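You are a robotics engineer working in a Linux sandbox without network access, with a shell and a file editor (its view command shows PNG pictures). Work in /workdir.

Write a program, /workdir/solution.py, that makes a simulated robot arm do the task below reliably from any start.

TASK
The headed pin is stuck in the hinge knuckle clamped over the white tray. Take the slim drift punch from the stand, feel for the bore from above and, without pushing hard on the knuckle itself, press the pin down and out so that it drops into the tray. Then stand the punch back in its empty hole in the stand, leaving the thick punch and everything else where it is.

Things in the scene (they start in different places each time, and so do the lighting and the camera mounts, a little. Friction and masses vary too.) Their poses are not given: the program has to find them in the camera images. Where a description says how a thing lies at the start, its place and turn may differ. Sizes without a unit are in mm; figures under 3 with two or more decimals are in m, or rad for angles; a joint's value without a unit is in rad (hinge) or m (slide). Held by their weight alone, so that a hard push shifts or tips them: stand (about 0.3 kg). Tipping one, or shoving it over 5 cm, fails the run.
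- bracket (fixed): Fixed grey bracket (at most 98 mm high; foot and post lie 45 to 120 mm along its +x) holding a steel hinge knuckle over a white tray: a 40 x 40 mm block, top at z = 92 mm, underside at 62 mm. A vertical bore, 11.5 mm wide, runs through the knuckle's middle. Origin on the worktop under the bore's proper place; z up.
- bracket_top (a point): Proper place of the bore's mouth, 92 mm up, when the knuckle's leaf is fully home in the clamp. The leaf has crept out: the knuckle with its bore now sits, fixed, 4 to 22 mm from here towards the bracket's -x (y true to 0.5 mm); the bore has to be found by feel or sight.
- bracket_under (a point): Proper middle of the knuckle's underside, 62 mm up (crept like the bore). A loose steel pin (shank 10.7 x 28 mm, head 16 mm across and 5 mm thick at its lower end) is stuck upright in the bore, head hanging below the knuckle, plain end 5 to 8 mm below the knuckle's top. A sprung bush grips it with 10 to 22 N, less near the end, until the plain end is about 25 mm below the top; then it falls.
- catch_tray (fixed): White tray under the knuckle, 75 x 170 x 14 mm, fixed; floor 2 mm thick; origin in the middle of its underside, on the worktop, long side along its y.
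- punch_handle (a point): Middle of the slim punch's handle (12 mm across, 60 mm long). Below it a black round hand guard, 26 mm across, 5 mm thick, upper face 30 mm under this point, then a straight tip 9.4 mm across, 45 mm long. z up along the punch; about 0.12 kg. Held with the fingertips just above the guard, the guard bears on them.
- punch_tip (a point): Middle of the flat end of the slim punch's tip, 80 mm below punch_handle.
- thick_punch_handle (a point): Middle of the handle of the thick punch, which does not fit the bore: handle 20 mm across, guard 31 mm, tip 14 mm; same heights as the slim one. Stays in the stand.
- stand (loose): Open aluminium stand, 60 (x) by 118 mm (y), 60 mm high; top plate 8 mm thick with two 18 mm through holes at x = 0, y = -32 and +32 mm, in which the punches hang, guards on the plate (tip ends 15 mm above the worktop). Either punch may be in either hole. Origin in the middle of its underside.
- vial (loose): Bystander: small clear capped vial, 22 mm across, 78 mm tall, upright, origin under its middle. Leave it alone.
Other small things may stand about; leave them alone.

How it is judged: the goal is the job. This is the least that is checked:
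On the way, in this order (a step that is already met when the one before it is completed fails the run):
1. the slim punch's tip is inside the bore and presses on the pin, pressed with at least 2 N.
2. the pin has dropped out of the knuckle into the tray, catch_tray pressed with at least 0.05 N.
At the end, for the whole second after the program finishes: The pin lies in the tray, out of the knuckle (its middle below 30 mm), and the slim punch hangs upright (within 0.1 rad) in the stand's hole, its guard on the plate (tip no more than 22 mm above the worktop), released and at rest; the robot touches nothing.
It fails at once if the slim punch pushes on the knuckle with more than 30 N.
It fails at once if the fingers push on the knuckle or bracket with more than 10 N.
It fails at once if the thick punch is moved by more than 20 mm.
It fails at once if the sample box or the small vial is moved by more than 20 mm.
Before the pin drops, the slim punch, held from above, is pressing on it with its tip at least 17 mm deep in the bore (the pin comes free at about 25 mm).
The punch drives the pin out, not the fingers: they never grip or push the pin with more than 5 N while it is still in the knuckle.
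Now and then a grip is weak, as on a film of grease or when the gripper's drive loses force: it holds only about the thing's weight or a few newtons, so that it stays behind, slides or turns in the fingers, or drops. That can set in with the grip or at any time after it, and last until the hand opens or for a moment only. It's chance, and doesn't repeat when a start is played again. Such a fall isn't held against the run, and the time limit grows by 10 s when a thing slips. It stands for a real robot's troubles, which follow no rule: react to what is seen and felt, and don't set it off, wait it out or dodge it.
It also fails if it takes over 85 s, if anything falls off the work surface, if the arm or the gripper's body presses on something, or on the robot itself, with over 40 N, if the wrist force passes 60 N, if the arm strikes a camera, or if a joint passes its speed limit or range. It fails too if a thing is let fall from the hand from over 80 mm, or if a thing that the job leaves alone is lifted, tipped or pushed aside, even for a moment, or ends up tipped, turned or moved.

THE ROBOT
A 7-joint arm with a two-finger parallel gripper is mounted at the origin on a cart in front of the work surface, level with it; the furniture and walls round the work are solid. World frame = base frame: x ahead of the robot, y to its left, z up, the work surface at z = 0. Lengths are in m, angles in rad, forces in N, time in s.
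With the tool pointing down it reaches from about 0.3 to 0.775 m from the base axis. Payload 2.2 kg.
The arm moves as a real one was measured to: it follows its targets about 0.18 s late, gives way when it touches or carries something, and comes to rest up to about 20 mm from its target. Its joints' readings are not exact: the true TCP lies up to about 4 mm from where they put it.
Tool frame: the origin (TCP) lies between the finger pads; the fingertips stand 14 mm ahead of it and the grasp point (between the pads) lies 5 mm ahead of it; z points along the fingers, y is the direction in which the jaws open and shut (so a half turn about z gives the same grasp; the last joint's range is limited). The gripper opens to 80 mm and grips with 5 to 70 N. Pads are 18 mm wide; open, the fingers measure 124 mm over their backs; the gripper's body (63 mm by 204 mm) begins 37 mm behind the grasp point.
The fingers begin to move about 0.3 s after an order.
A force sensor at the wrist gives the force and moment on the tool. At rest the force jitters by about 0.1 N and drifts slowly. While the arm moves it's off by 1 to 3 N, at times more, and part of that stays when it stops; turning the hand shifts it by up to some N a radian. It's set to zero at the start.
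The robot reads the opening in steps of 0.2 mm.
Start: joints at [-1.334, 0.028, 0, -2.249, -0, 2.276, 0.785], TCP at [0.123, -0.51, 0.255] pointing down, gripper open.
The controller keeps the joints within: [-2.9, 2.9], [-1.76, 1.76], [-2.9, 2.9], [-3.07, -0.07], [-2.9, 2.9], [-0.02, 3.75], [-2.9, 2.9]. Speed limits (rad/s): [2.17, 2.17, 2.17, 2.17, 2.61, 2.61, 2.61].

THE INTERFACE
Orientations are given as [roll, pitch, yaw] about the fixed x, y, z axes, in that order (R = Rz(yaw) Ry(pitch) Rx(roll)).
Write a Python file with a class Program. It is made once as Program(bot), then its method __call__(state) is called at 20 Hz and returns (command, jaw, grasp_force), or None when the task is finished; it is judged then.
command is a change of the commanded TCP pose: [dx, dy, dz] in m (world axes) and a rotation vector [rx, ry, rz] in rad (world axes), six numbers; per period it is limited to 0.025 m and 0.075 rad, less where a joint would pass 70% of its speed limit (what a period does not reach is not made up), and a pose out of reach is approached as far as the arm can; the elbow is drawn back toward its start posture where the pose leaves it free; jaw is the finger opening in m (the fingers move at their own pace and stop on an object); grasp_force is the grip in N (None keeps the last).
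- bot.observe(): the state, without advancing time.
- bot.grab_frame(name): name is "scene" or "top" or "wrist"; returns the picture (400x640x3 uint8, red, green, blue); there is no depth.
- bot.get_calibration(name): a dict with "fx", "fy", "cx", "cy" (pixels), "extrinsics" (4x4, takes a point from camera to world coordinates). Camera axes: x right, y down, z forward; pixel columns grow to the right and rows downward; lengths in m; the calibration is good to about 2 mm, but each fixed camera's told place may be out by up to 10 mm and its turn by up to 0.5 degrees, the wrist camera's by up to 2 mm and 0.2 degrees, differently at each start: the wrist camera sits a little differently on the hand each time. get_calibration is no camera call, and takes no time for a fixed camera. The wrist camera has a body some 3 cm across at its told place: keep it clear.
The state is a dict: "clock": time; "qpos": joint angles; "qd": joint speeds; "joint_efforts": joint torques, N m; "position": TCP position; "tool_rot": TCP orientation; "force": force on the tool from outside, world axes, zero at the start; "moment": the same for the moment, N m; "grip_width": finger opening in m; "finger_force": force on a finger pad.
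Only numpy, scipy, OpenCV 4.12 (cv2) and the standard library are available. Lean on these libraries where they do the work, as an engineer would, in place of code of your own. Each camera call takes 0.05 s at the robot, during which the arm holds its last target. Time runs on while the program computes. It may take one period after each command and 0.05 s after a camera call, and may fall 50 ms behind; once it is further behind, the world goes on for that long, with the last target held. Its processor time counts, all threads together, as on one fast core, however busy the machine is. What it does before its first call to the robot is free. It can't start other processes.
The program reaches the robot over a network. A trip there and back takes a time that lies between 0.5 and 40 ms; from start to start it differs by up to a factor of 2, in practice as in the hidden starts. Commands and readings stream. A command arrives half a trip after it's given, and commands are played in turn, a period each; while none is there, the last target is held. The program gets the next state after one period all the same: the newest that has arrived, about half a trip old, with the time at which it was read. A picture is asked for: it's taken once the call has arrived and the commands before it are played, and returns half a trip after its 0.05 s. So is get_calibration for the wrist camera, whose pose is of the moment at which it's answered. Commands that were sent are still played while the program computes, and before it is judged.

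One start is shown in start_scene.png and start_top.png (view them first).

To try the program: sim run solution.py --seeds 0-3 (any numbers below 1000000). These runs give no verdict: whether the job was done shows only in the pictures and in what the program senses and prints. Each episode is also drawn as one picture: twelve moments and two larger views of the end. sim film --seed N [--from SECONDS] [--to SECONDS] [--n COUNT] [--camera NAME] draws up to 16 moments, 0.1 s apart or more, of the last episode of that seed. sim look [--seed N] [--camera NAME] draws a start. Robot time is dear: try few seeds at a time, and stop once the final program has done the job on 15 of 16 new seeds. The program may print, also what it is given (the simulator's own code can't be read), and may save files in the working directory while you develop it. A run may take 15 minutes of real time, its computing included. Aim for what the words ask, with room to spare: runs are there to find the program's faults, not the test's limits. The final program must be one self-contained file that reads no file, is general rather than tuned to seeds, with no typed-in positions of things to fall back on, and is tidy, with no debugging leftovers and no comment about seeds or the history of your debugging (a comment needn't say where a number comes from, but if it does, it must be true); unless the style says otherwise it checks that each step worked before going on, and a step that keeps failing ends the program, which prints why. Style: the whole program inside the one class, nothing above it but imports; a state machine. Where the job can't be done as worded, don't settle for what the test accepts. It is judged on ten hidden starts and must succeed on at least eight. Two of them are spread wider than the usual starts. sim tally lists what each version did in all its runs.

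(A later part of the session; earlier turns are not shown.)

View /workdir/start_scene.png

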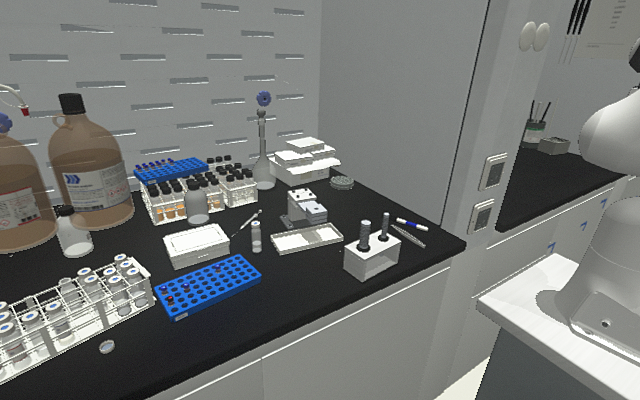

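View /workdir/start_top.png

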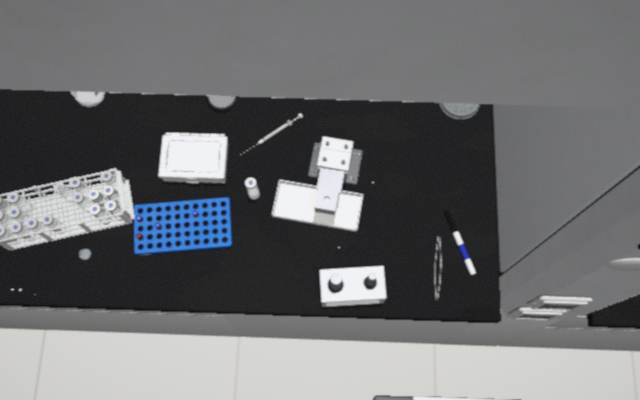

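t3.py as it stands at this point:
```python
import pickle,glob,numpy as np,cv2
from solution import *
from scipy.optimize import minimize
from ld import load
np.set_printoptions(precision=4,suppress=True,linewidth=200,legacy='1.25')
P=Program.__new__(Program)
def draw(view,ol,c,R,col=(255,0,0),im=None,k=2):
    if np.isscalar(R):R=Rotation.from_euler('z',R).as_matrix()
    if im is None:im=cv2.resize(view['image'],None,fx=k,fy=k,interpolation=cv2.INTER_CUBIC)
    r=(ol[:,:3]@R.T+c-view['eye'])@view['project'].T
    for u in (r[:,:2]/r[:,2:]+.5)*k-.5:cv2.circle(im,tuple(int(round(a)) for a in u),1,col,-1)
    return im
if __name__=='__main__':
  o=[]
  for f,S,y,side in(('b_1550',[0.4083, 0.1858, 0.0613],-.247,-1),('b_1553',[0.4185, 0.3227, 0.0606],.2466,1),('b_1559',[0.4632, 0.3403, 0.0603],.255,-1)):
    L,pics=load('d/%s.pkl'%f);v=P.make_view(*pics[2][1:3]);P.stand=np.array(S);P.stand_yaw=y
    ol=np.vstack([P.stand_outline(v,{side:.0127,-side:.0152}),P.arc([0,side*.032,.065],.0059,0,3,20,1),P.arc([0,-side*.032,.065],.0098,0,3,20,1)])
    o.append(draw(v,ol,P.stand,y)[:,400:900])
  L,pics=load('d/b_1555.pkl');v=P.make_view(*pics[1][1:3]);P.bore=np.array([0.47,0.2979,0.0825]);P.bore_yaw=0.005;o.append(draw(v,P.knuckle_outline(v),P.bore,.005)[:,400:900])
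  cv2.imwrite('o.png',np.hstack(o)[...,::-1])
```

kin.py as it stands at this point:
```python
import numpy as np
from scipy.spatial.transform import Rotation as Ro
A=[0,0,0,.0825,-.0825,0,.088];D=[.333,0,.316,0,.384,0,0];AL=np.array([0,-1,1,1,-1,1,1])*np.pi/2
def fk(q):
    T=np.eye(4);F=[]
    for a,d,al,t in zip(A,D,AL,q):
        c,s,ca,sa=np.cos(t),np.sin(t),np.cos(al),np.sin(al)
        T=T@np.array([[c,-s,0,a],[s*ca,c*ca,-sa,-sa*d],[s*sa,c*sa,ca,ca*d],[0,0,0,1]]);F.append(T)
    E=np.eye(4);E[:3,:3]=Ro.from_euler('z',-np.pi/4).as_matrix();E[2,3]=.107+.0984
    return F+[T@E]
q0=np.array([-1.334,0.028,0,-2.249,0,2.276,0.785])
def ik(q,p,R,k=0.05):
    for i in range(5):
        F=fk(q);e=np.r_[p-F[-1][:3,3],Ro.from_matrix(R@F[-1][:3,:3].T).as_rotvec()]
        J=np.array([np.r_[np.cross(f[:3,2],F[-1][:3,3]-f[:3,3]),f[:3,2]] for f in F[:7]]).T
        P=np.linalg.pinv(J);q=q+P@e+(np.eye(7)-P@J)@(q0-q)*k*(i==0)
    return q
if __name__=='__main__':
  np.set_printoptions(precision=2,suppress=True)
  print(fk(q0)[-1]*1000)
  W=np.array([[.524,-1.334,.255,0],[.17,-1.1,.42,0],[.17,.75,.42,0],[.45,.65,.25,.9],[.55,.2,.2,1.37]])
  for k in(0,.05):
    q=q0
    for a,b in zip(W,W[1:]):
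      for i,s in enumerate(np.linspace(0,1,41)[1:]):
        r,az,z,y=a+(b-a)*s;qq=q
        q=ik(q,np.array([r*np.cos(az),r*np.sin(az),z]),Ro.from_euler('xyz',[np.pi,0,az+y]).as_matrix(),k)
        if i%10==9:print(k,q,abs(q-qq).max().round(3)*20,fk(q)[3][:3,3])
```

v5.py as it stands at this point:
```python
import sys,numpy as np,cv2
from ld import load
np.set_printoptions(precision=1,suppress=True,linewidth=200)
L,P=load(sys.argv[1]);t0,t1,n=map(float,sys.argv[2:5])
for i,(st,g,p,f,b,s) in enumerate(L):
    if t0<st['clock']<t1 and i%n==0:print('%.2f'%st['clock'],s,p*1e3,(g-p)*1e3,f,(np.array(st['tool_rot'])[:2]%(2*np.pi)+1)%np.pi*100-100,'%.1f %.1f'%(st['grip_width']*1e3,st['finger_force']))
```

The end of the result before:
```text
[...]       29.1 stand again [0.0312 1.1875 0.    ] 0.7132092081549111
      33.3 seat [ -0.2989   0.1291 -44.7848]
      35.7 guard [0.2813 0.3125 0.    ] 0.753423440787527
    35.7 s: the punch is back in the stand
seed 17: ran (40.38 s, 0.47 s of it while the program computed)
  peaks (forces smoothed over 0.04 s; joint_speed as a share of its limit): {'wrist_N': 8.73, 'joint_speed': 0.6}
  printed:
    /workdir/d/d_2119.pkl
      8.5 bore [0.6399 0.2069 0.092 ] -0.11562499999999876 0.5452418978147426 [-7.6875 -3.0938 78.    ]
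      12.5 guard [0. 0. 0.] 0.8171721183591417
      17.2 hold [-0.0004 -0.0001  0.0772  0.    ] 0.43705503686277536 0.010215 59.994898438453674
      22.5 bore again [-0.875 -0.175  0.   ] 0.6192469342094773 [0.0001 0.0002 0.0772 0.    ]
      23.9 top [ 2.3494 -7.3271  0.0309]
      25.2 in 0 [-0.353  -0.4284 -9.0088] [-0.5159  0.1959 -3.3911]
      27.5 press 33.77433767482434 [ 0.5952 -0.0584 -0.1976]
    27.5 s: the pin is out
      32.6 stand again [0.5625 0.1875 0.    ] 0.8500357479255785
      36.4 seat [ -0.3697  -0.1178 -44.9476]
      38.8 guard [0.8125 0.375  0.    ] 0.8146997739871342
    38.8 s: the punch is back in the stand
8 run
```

```bash
cd /workdir; cat > t7.py <<'E'
from t3 import *
import sys,re
from kin import fk
o=[]
txt=''.join(open(f).read() for f in sys.argv[1:])
for m in re.finditer(r'seed (\d+): ran.*?(/workdir/d/\S+)\n.*? bore \[(.*?)\] (\S+) (\S+)',txt,re.S):
    L,pics=load(m[2]);B=np.array(m[3].split(),float);y=float(m[4]);P.bore=B;P.bore_yaw=y
    v=P.make_view(*pics[1][1:3]);g=np.stack(np.meshgrid(np.arange(-45,46),np.arange(-55,56),[0]),-1).reshape(-1,3)*1e-3
    R=np.repeat(Rotation.from_euler('z',y).as_matrix()[None],len(g),0)
    s=np.sqrt(np.prod([np.maximum(P.edge_score(v,ol,B+g,R,.0009),0) for ol in P.knuckle_outlines(v)],0));far=np.linalg.norm(g,axis=1)>.003
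    t=P.make_view(*pics[0][1:3]);r=[]
    for h,pat in((.06,P.stand_pattern),(.014,P.tray_pattern)):
        a,p,_=P.find_from_above(t,h,pat);u=t['project']@(p-t['eye']);im=t['image'].copy();cv2.circle(im,(int(u[0]/u[2]),int(u[1]/u[2])),48,(20,20,20),-1)
        r+=[a,P.find_from_above(dict(t,image=im),h,pat)[0]]
    c=9
    for l in L[::3]:
        F=fk(l[0]['qpos']);E=F[-1];pts=[(F[3][:3,3],.09),(F[4][:3,3],.065),(F[6][:3,3],.06),(E[:3,:3]@[.084,0,-.078]+E[:3,3],.025)]+[(E[:3,:3]@[0,k,-.06]+E[:3,3],.035) for k in(-.075,.075)]+[(F[3][:3,3]*k+F[4][:3,3]*(1-k),.06) for k in(.25,.5,.75)]
        for p,rad in pts:c=min(c,np.hypot(max(.3-p[0],0),max(p[1]+.005,-.17-p[1],0))-rad)
    print(m[1],'bore %.2f/%.2f'%(s[~far].max(),s[far].max()),np.round(r,2),'wall %.0f'%(c*1e3),'Fz %.1f'%max(l[3][2] for l in L if l[5]=='press'))
    t=P.make_view(*pics[-2][1:3]);u=t['project']@(np.r_[B[:2],0]-t['eye']);a=cv2.getRectSubPix(t['image'],(120,80),(u[0]/u[2],u[1]/u[2]))
    t=P.make_view(*pics[-1][1:3]);u=t['project']@(np.r_[B[:2],0.02]-t['eye']);b=cv2.getRectSubPix(t['image'],(90,60),(u[0]/u[2],u[1]/u[2]))
    w=[p for p in pics if p[4]=='press'][-1][1][:333,120:520]
    im=np.vstack([cv2.resize(a,(240,160),interpolation=cv2.INTER_CUBIC),cv2.resize(b,(240,160),interpolation=cv2.INTER_CUBIC),cv2.resize(w,(240,200))]);cv2.putText(im,m[1],(3,15),0,.6,(255,255,0));o.append(im)
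while len(o)%8:o.append(o[0]*0)
cv2.imwrite('o.png',np.vstack([np.hstack(o[i:i+8]) for i in range(0,len(o),8)])[...,::-1])
E
python3 t7.py log_c.txt log_d.txt; python3 v5.py d/d_2097.pkl 22 24.6 1;python3 v5.py d/d_2119.pkl 8 13 6
```

View /workdir/o.png

```bash
cd /workdir; sim film --seed 11 --from 4 --to 26 --n 8 --camera top
```

```text
2 bore 0.79/0.50 [0.77 0.27 0.91 0.7 ] wall 26 Fz 10.3
3 bore 0.49/0.42 [0.63 0.23 0.92 0.73] wall 26 Fz 11.7
4 bore 0.77/0.52 [0.71 0.25 0.94 0.7 ] wall 26 Fz 12.1
5 bore 0.82/0.53 [0.67 0.25 0.91 0.7 ] wall 21 Fz 9.7
6 bore 0.77/0.44 [0.68 0.25 0.91 0.7 ] wall 26 Fz 9.7
7 bore 0.61/0.58 [0.72 0.26 0.91 0.69] wall 26 Fz 8.1
8 bore 0.75/0.55 [0.67 0.25 0.93 0.71] wall 26 Fz 8.7
9 bore 0.78/0.43 [0.7  0.24 0.92 0.71] wall 22 Fz 9.5
10 bore 0.65/0.56 [0.59 0.24 0.93 0.71] wall 26 Fz 10.9
11 bore 0.80/0.49 [0.74 0.24 0.96 0.7 ] wall 8 Fz 8.1
12 bore 0.80/0.45 [0.65 0.24 0.94 0.7 ] wall 26 Fz 10.0
13 bore 0.47/0.36 [0.55 0.22 0.88 0.73] wall 26 Fz 10.6
14 bore 0.67/0.48 [0.68 0.26 0.92 0.72] wall 26 Fz 11.7
15 bore 0.87/0.41 [0.52 0.31 0.83 0.7 ] wall 26 Fz 8.2
16 bore 0.65/0.53 [0.7  0.24 0.92 0.73] wall 26 Fz 10.3
17 bore 0.64/0.39 [0.68 0.24 0.93 0.71] wall 17 Fz 9.8
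22.01 feel_bore [600.6 228.8  88.2] [ 2.  -0.6 -7.6] [ 0.  -0.2 -0.1] [ 0.4 -0.2] 10.2 59.6
22.06 press [600.6 229.4  87.1] [ 1.9 -1.2 -8.5] [ 0.6 -0.4  0.2] [ 0.3 -0.2] 10.2 59.6
22.11 press [600.9 229.7  85.9] [ 1.6 -1.5 -7. ] [ 0.1 -0.  -0.2] [ 0.2 -0.1] 10.2 59.6
22.16 press [601.1 229.6  84.7] [ 1.5 -1.4 -5.1] [-0.4 -0.6  1.1] [ 0.2 -0.1] 10.2 59.6
22.21 press [601.2 229.7  84.3] [ 1.3 -1.5 -5.9] [-0.2  0.1  1.1] [ 0.2 -0.1] 10.2 59.6
22.26 press [601.2 229.7  84.1] [ 1.4 -1.5 -7.5] [-0.  -0.3  1.1] [ 0.2 -0.1] 10.2 59.6
22.31 press [601.2 229.7  84.1] [ 1.4 -1.5 -9.5] [ 0.1 -0.2  0.5] [ 0.2 -0.1] 10.2 59.6
22.36 press [601.2 229.7  84. ] [  1.4  -1.5 -11.1] [-0.3 -0.4  2.4] [ 0.2 -0.1] 10.2 59.6
22.41 press [601.3 229.7  83.9] [  1.3  -1.5 -13. ] [-0.8 -0.3  3.1] [ 0.2 -0.1] 10.2 59.6
22.46 press [601.4 229.7  83.9] [  1.2  -1.5 -14.8] [-1.3 -0.4  4.3] [ 0.1 -0.1] 10.2 59.6
22.51 press [601.6 229.7  83.8] [  1.   -1.5 -16.6] [-1.3 -0.5  5.5] [ 0.1 -0.1] 10.2 59.6
22.56 press [601.7 229.7  83.8] [  0.9  -1.5 -18.5] [-1.4 -0.3  6.2] [ 0.  -0.1] 10.2 59.6
22.61 press [601.7 229.7  83.7] [  0.9  -1.5 -20.3] [-1.5 -0.4  7.1] [ 0.  -0.1] 10.2 59.6
22.66 press [601.7 229.7  83.7] [  0.9  -1.5 -22.2] [-1.6 -0.2  8.2] [ 0.  -0.1] 10.2 59.6
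22.71 press [601.7 229.7  83.6] [  0.8  -1.5 -24. ] [-1.8 -0.2  9.1] [ 0.  -0.1] 10.2 59.6
22.76 press [601.7 229.6  83.6] [  0.8  -1.4 -25.9] [-1.9 -0.2 10. ] [ 0.  -0.1] 10.2 59.6
22.81 press [601.7 229.6  83.5] [  0.8  -1.4 -27.7] [-2.   0.1 10.8] [ 0.  -0.1] 10.2 59.6
22.86 press [601.9 229.6  83.2] [  0.7  -1.4 -28.8] [-1.3  0.3 10.1] [-0.  -0.1] 10.2 59.6
22.91 press [602.1 229.7  82.6] [  0.5  -1.5 -28.8] [-1.4  0.2 10.5] [-0.1 -0.1] 10.2 59.6
22.96 press [602.  229.6  81.5] [  0.6  -1.4 -27.7] [-1.5  0.7 11.2] [-0.  -0.1] 10.2 59.6
23.01 press [602.  229.6  80.4] [  0.6  -1.4 -26.2] [-1.2  0.6 11.5] [ 0.  -0.1] 10.2 59.6
23.06 press [602.  229.6  79.2] [  0.6  -1.4 -24.6] [-1.7  0.4 11.7] [ 0.  -0.1] 10.2 59.6
23.11 press [601.9 229.4  78.2] [  0.6  -1.2 -23.8] [ 0.3  1.2 10.1] [ 0.1 -0.1] 10.2 59.6
23.16 press [601.7 229.   77.5] [  0.8  -0.8 -23.5] [0.2 1.1 8.5] [ 0.2 -0.1] 10.2 59.6
23.21 press [601.5 228.8  76.7] [  1.1  -0.6 -23.3] [0.2 1.3 7.2] [ 0.3 -0.1] 10.2 59.6
23.26 press [601.3 228.7  75.8] [  1.3  -0.5 -22.4] [-0.2  1.   7.4] [ 0.4 -0.1] 10.2 59.6
23.31 press [601.3 228.7  74.5] [  1.2  -0.5 -20.7] [-0.9  0.6  7.8] [ 0.4 -0.1] 10.2 59.6
23.36 press [601.5 228.8  73.1] [  1.1  -0.6 -18.4] [-0.6  0.6  8. ] [ 0.4 -0.1] 10.2 59.6
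23.41 press [601.6 228.8  71.6] [  1.   -0.6 -16.1] [-0.1  0.8  7.6] [ 0.4 -0.1] 10.2 59.6
23.46 press [601.4 228.7  70.6] [  1.1  -0.5 -14.9] [0.3 1.5 6.2] [ 0.5 -0.1] 10.2 59.6
23.51 press [601.3 228.5  70.2] [  1.2  -0.3 -15.6] [0.1 1.1 5.2] [ 0.5 -0. ] 10.2 59.6
23.56 press [601.3 228.4  70. ] [  1.2  -0.2 -17.2] [0.3 1.2 4.6] [ 0.5 -0. ] 10.2 59.6
23.61 press [601.3 228.3  69.9] [  1.3  -0.1 -18.8] [0.1 1.2 6. ] [ 0.6 -0. ] 10.2 59.6
23.66 press [601.4 228.3  69.8] [  1.2  -0.1 -20.6] [-1.4  0.8  6.8] [ 0.5 -0. ] 10.2 59.6
23.71 press [601.7 228.4  69.5] [  0.9  -0.2 -21.7] [-1.5  0.6  6.9] [ 0.4 -0. ] 10.2 59.6
23.76 press [601.9 228.4  68.9] [  0.6  -0.2 -21.7] [-1.3  0.5  6.7] [ 0.3 -0. ] 10.2 59.6
23.81 press [602.1 228.3  67.4] [  0.5  -0.1 -19.5] [-0.6  1.2  2.5] [ 0.3 -0. ] 10.2 59.6
23.86 press [602.  228.2  64.4] [ 0.6 -0.  -7.5] [-0.   1.3  1.9] [ 0.4 -0. ] 10.2 59.6
23.91 press [601.7 228.1  60.3] [ 0.9  0.1 -3.4] [0.1 1.6 1. ] [ 0.6 -0. ] 10.2 59.9
23.96 press [601.2 227.9  56.1] [1.4 0.3 0.8] [ 2.1  2.1 -0.4] [ 0.8 -0. ] 10.2 60.0
24.01 press [601.3 228.   53.8] [1.3 0.2 3.1] [ 1.7  1.9 -1. ] [ 0.8 -0. ] 10.2 60.0
24.06 press [601.4 228.   53.4] [1.2 0.2 3.5] [ 0.   1.1 -0.6] [ 0.8 -0. ] 10.2 60.0
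24.11 press [601.6 228.   53.7] [0.9 0.2 3.2] [-0.2  1.2 -0.4] [ 0.7 -0. ] 10.2 60.0
24.16 press [601.9 228.1  53.9] [0.6 0.1 3. ] [-0.5  1.1 -0.6] [ 0.6 -0. ] 10.2 60.0
24.21 press [602.2 228.1  54.1] [0.4 0.1 2.8] [-0.3  1.3 -0.5] [ 0.6 -0. ] 10.2 60.0
24.26 press [602.4 228.2  54.3] [0.2 0.  2.6] [-0.2  1.2 -0.5] [ 0.6 -0. ] 10.2 60.0
24.31 press [602.6 228.2  54.4] [ 0.  -0.   2.5] [-0.3  1.1 -0.4] [ 0.5 -0. ] 10.2 60.0
24.36 withdraw [602.6 228.2  54.5] [-0.  -0.   0.3] [-0.6  1.  -0.2] [ 0.5 -0. ] 10.2 60.0
24.48 withdraw [603.3 228.4  54.7] [-0.7 -0.2  1.1] [-0.4  1.2 -0.4] [ 0.3 -0. ] 10.2 60.0
24.53 withdraw [603.5 228.5  54.7] [-1.  -0.3  2.6] [-0.5  0.9 -0.3] [0.2 0. ] 10.2 60.0
24.58 withdraw [603.6 228.5  54.8] [-1.  -0.3  4.4] [-0.1  1.  -0.2] [0.2 0. ] 10.2 60.0
8.07 find_bore [630.  213.3 176.7] [2.  2.7 5.3] [ 0.4 -3.8  0.3] [-0.4  0.2] 40.0 0.0
8.37 find_bore [632.5 214.3 180.9] [-0.5  1.7  1.1] [ 0.5 -3.7  0.1] [-0.5  0.1] 40.0 0.0
8.78 find_punch [632.9 214.9 181.9] [-8.5  5.5  0.1] [ 0.1 -3.3  0.3] [-0.5  0.1] 40.0 0.0
9.07 find_punch [626.  222.6 180. ] [-39.5  19.9   2.5] [ 1.4 -4.6  0.3] [ 0.2 -0.3] 40.0 0.0
9.38 find_punch [588.2 251.9 178.7] [-62.   25.6   4.5] [ 1.1 -3.5  0.5] [ 0.8 -1.1] 40.0 0.0
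9.68 find_punch [524.6 292.9 180.5] [-65.9  23.9   3.4] [-0.5 -4.2  0.2] [ 1.5 -1.9] 40.0 0.0
9.97 find_punch [454.2 332.6 182.1] [-52.9  17.7   2.5] [ 0.5 -3.7  0.5] [ 1.9 -2.1] 40.0 0.0
10.28 find_punch [396.7 362.3 183.3] [-28.4   7.2   1.6] [ 0.1 -3.2  0. ] [ 2.1 -2. ] 40.0 0.0
10.57 find_punch [367.4 376.1 184.1] [-3.4 -4.1  0.9] [ 0.7 -3.6  0.3] [ 2.  -1.7] 40.0 0.0
10.88 find_punch [365.  374.7 183.9] [-1.  -2.7  1.1] [ 0.4 -3.5  0.1] [ 1.1 -0.8] 40.0 0.0
11.18 find_punch [365.3 372.2 184.6] [-1.3 -0.2  0.4] [ 0.6 -3.3  0.1] [ 1.  -0.7] 40.0 0.0
11.47 find_punch [363.3 372.7 185.1] [ 0.7 -0.7 -0.1] [ 0.5 -3.7  0.1] [ 0.6 -0.3] 40.0 0.0
11.78 find_punch [364.5 371.4 185. ] [-0.5  0.6  0. ] [ 0.7 -3.9  0.4] [ 0.6 -0.2] 40.0 0.0
12.07 find_punch [363.7 372.1 184.9] [ 0.3 -0.1  0.1] [ 0.8 -3.8  0.4] [ 0.5 -0.1] 40.0 0.0
12.38 find_punch [364.2 371.7 184.9] [-0.2  0.3  0.1] [ 0.6 -3.6  0.3] [0.4 0. ] 40.0 0.0
12.78 take [364.3 371.6 184.7] [  6.7 -13.8 -12.7] [ 0.2 -3.   0.7] [0.2 0. ] 40.0 0.0
```

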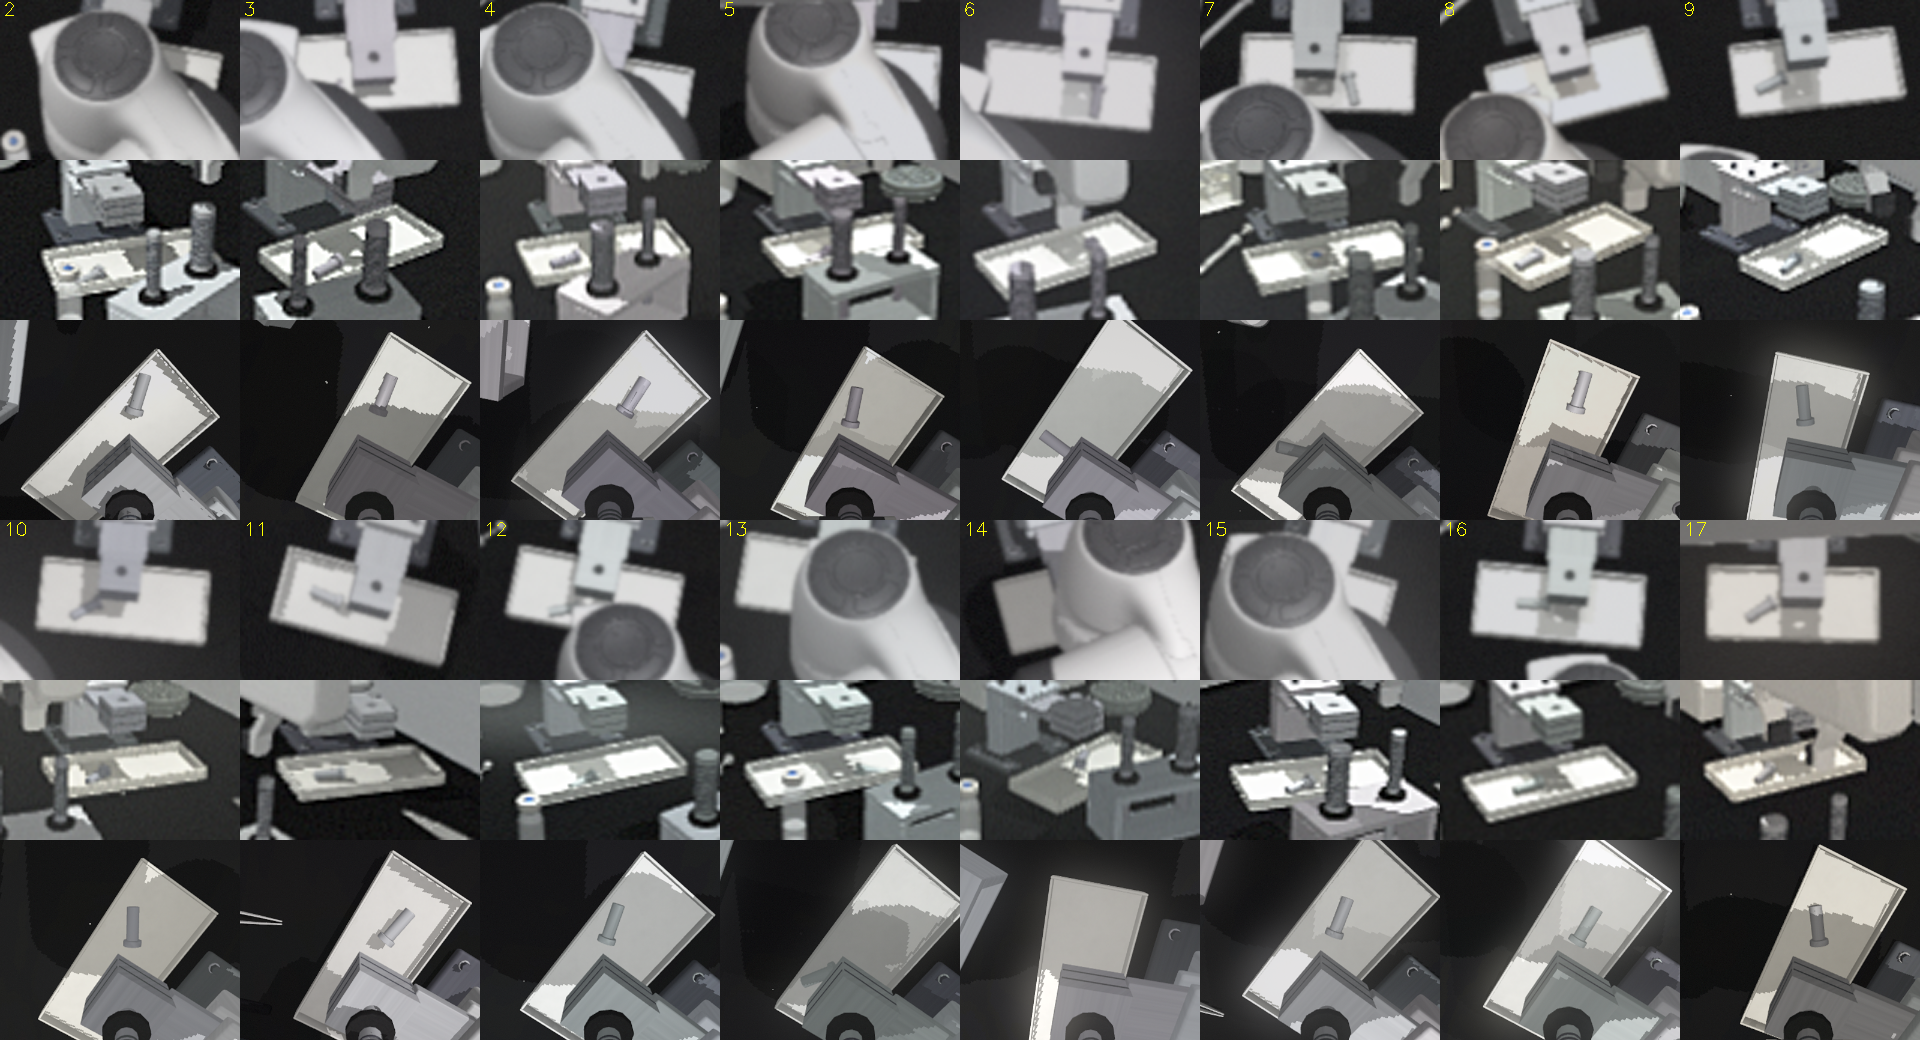

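```text
picture: /workdir/pics/part_1_11.png
```

View /workdir/pics/part_1_11.png

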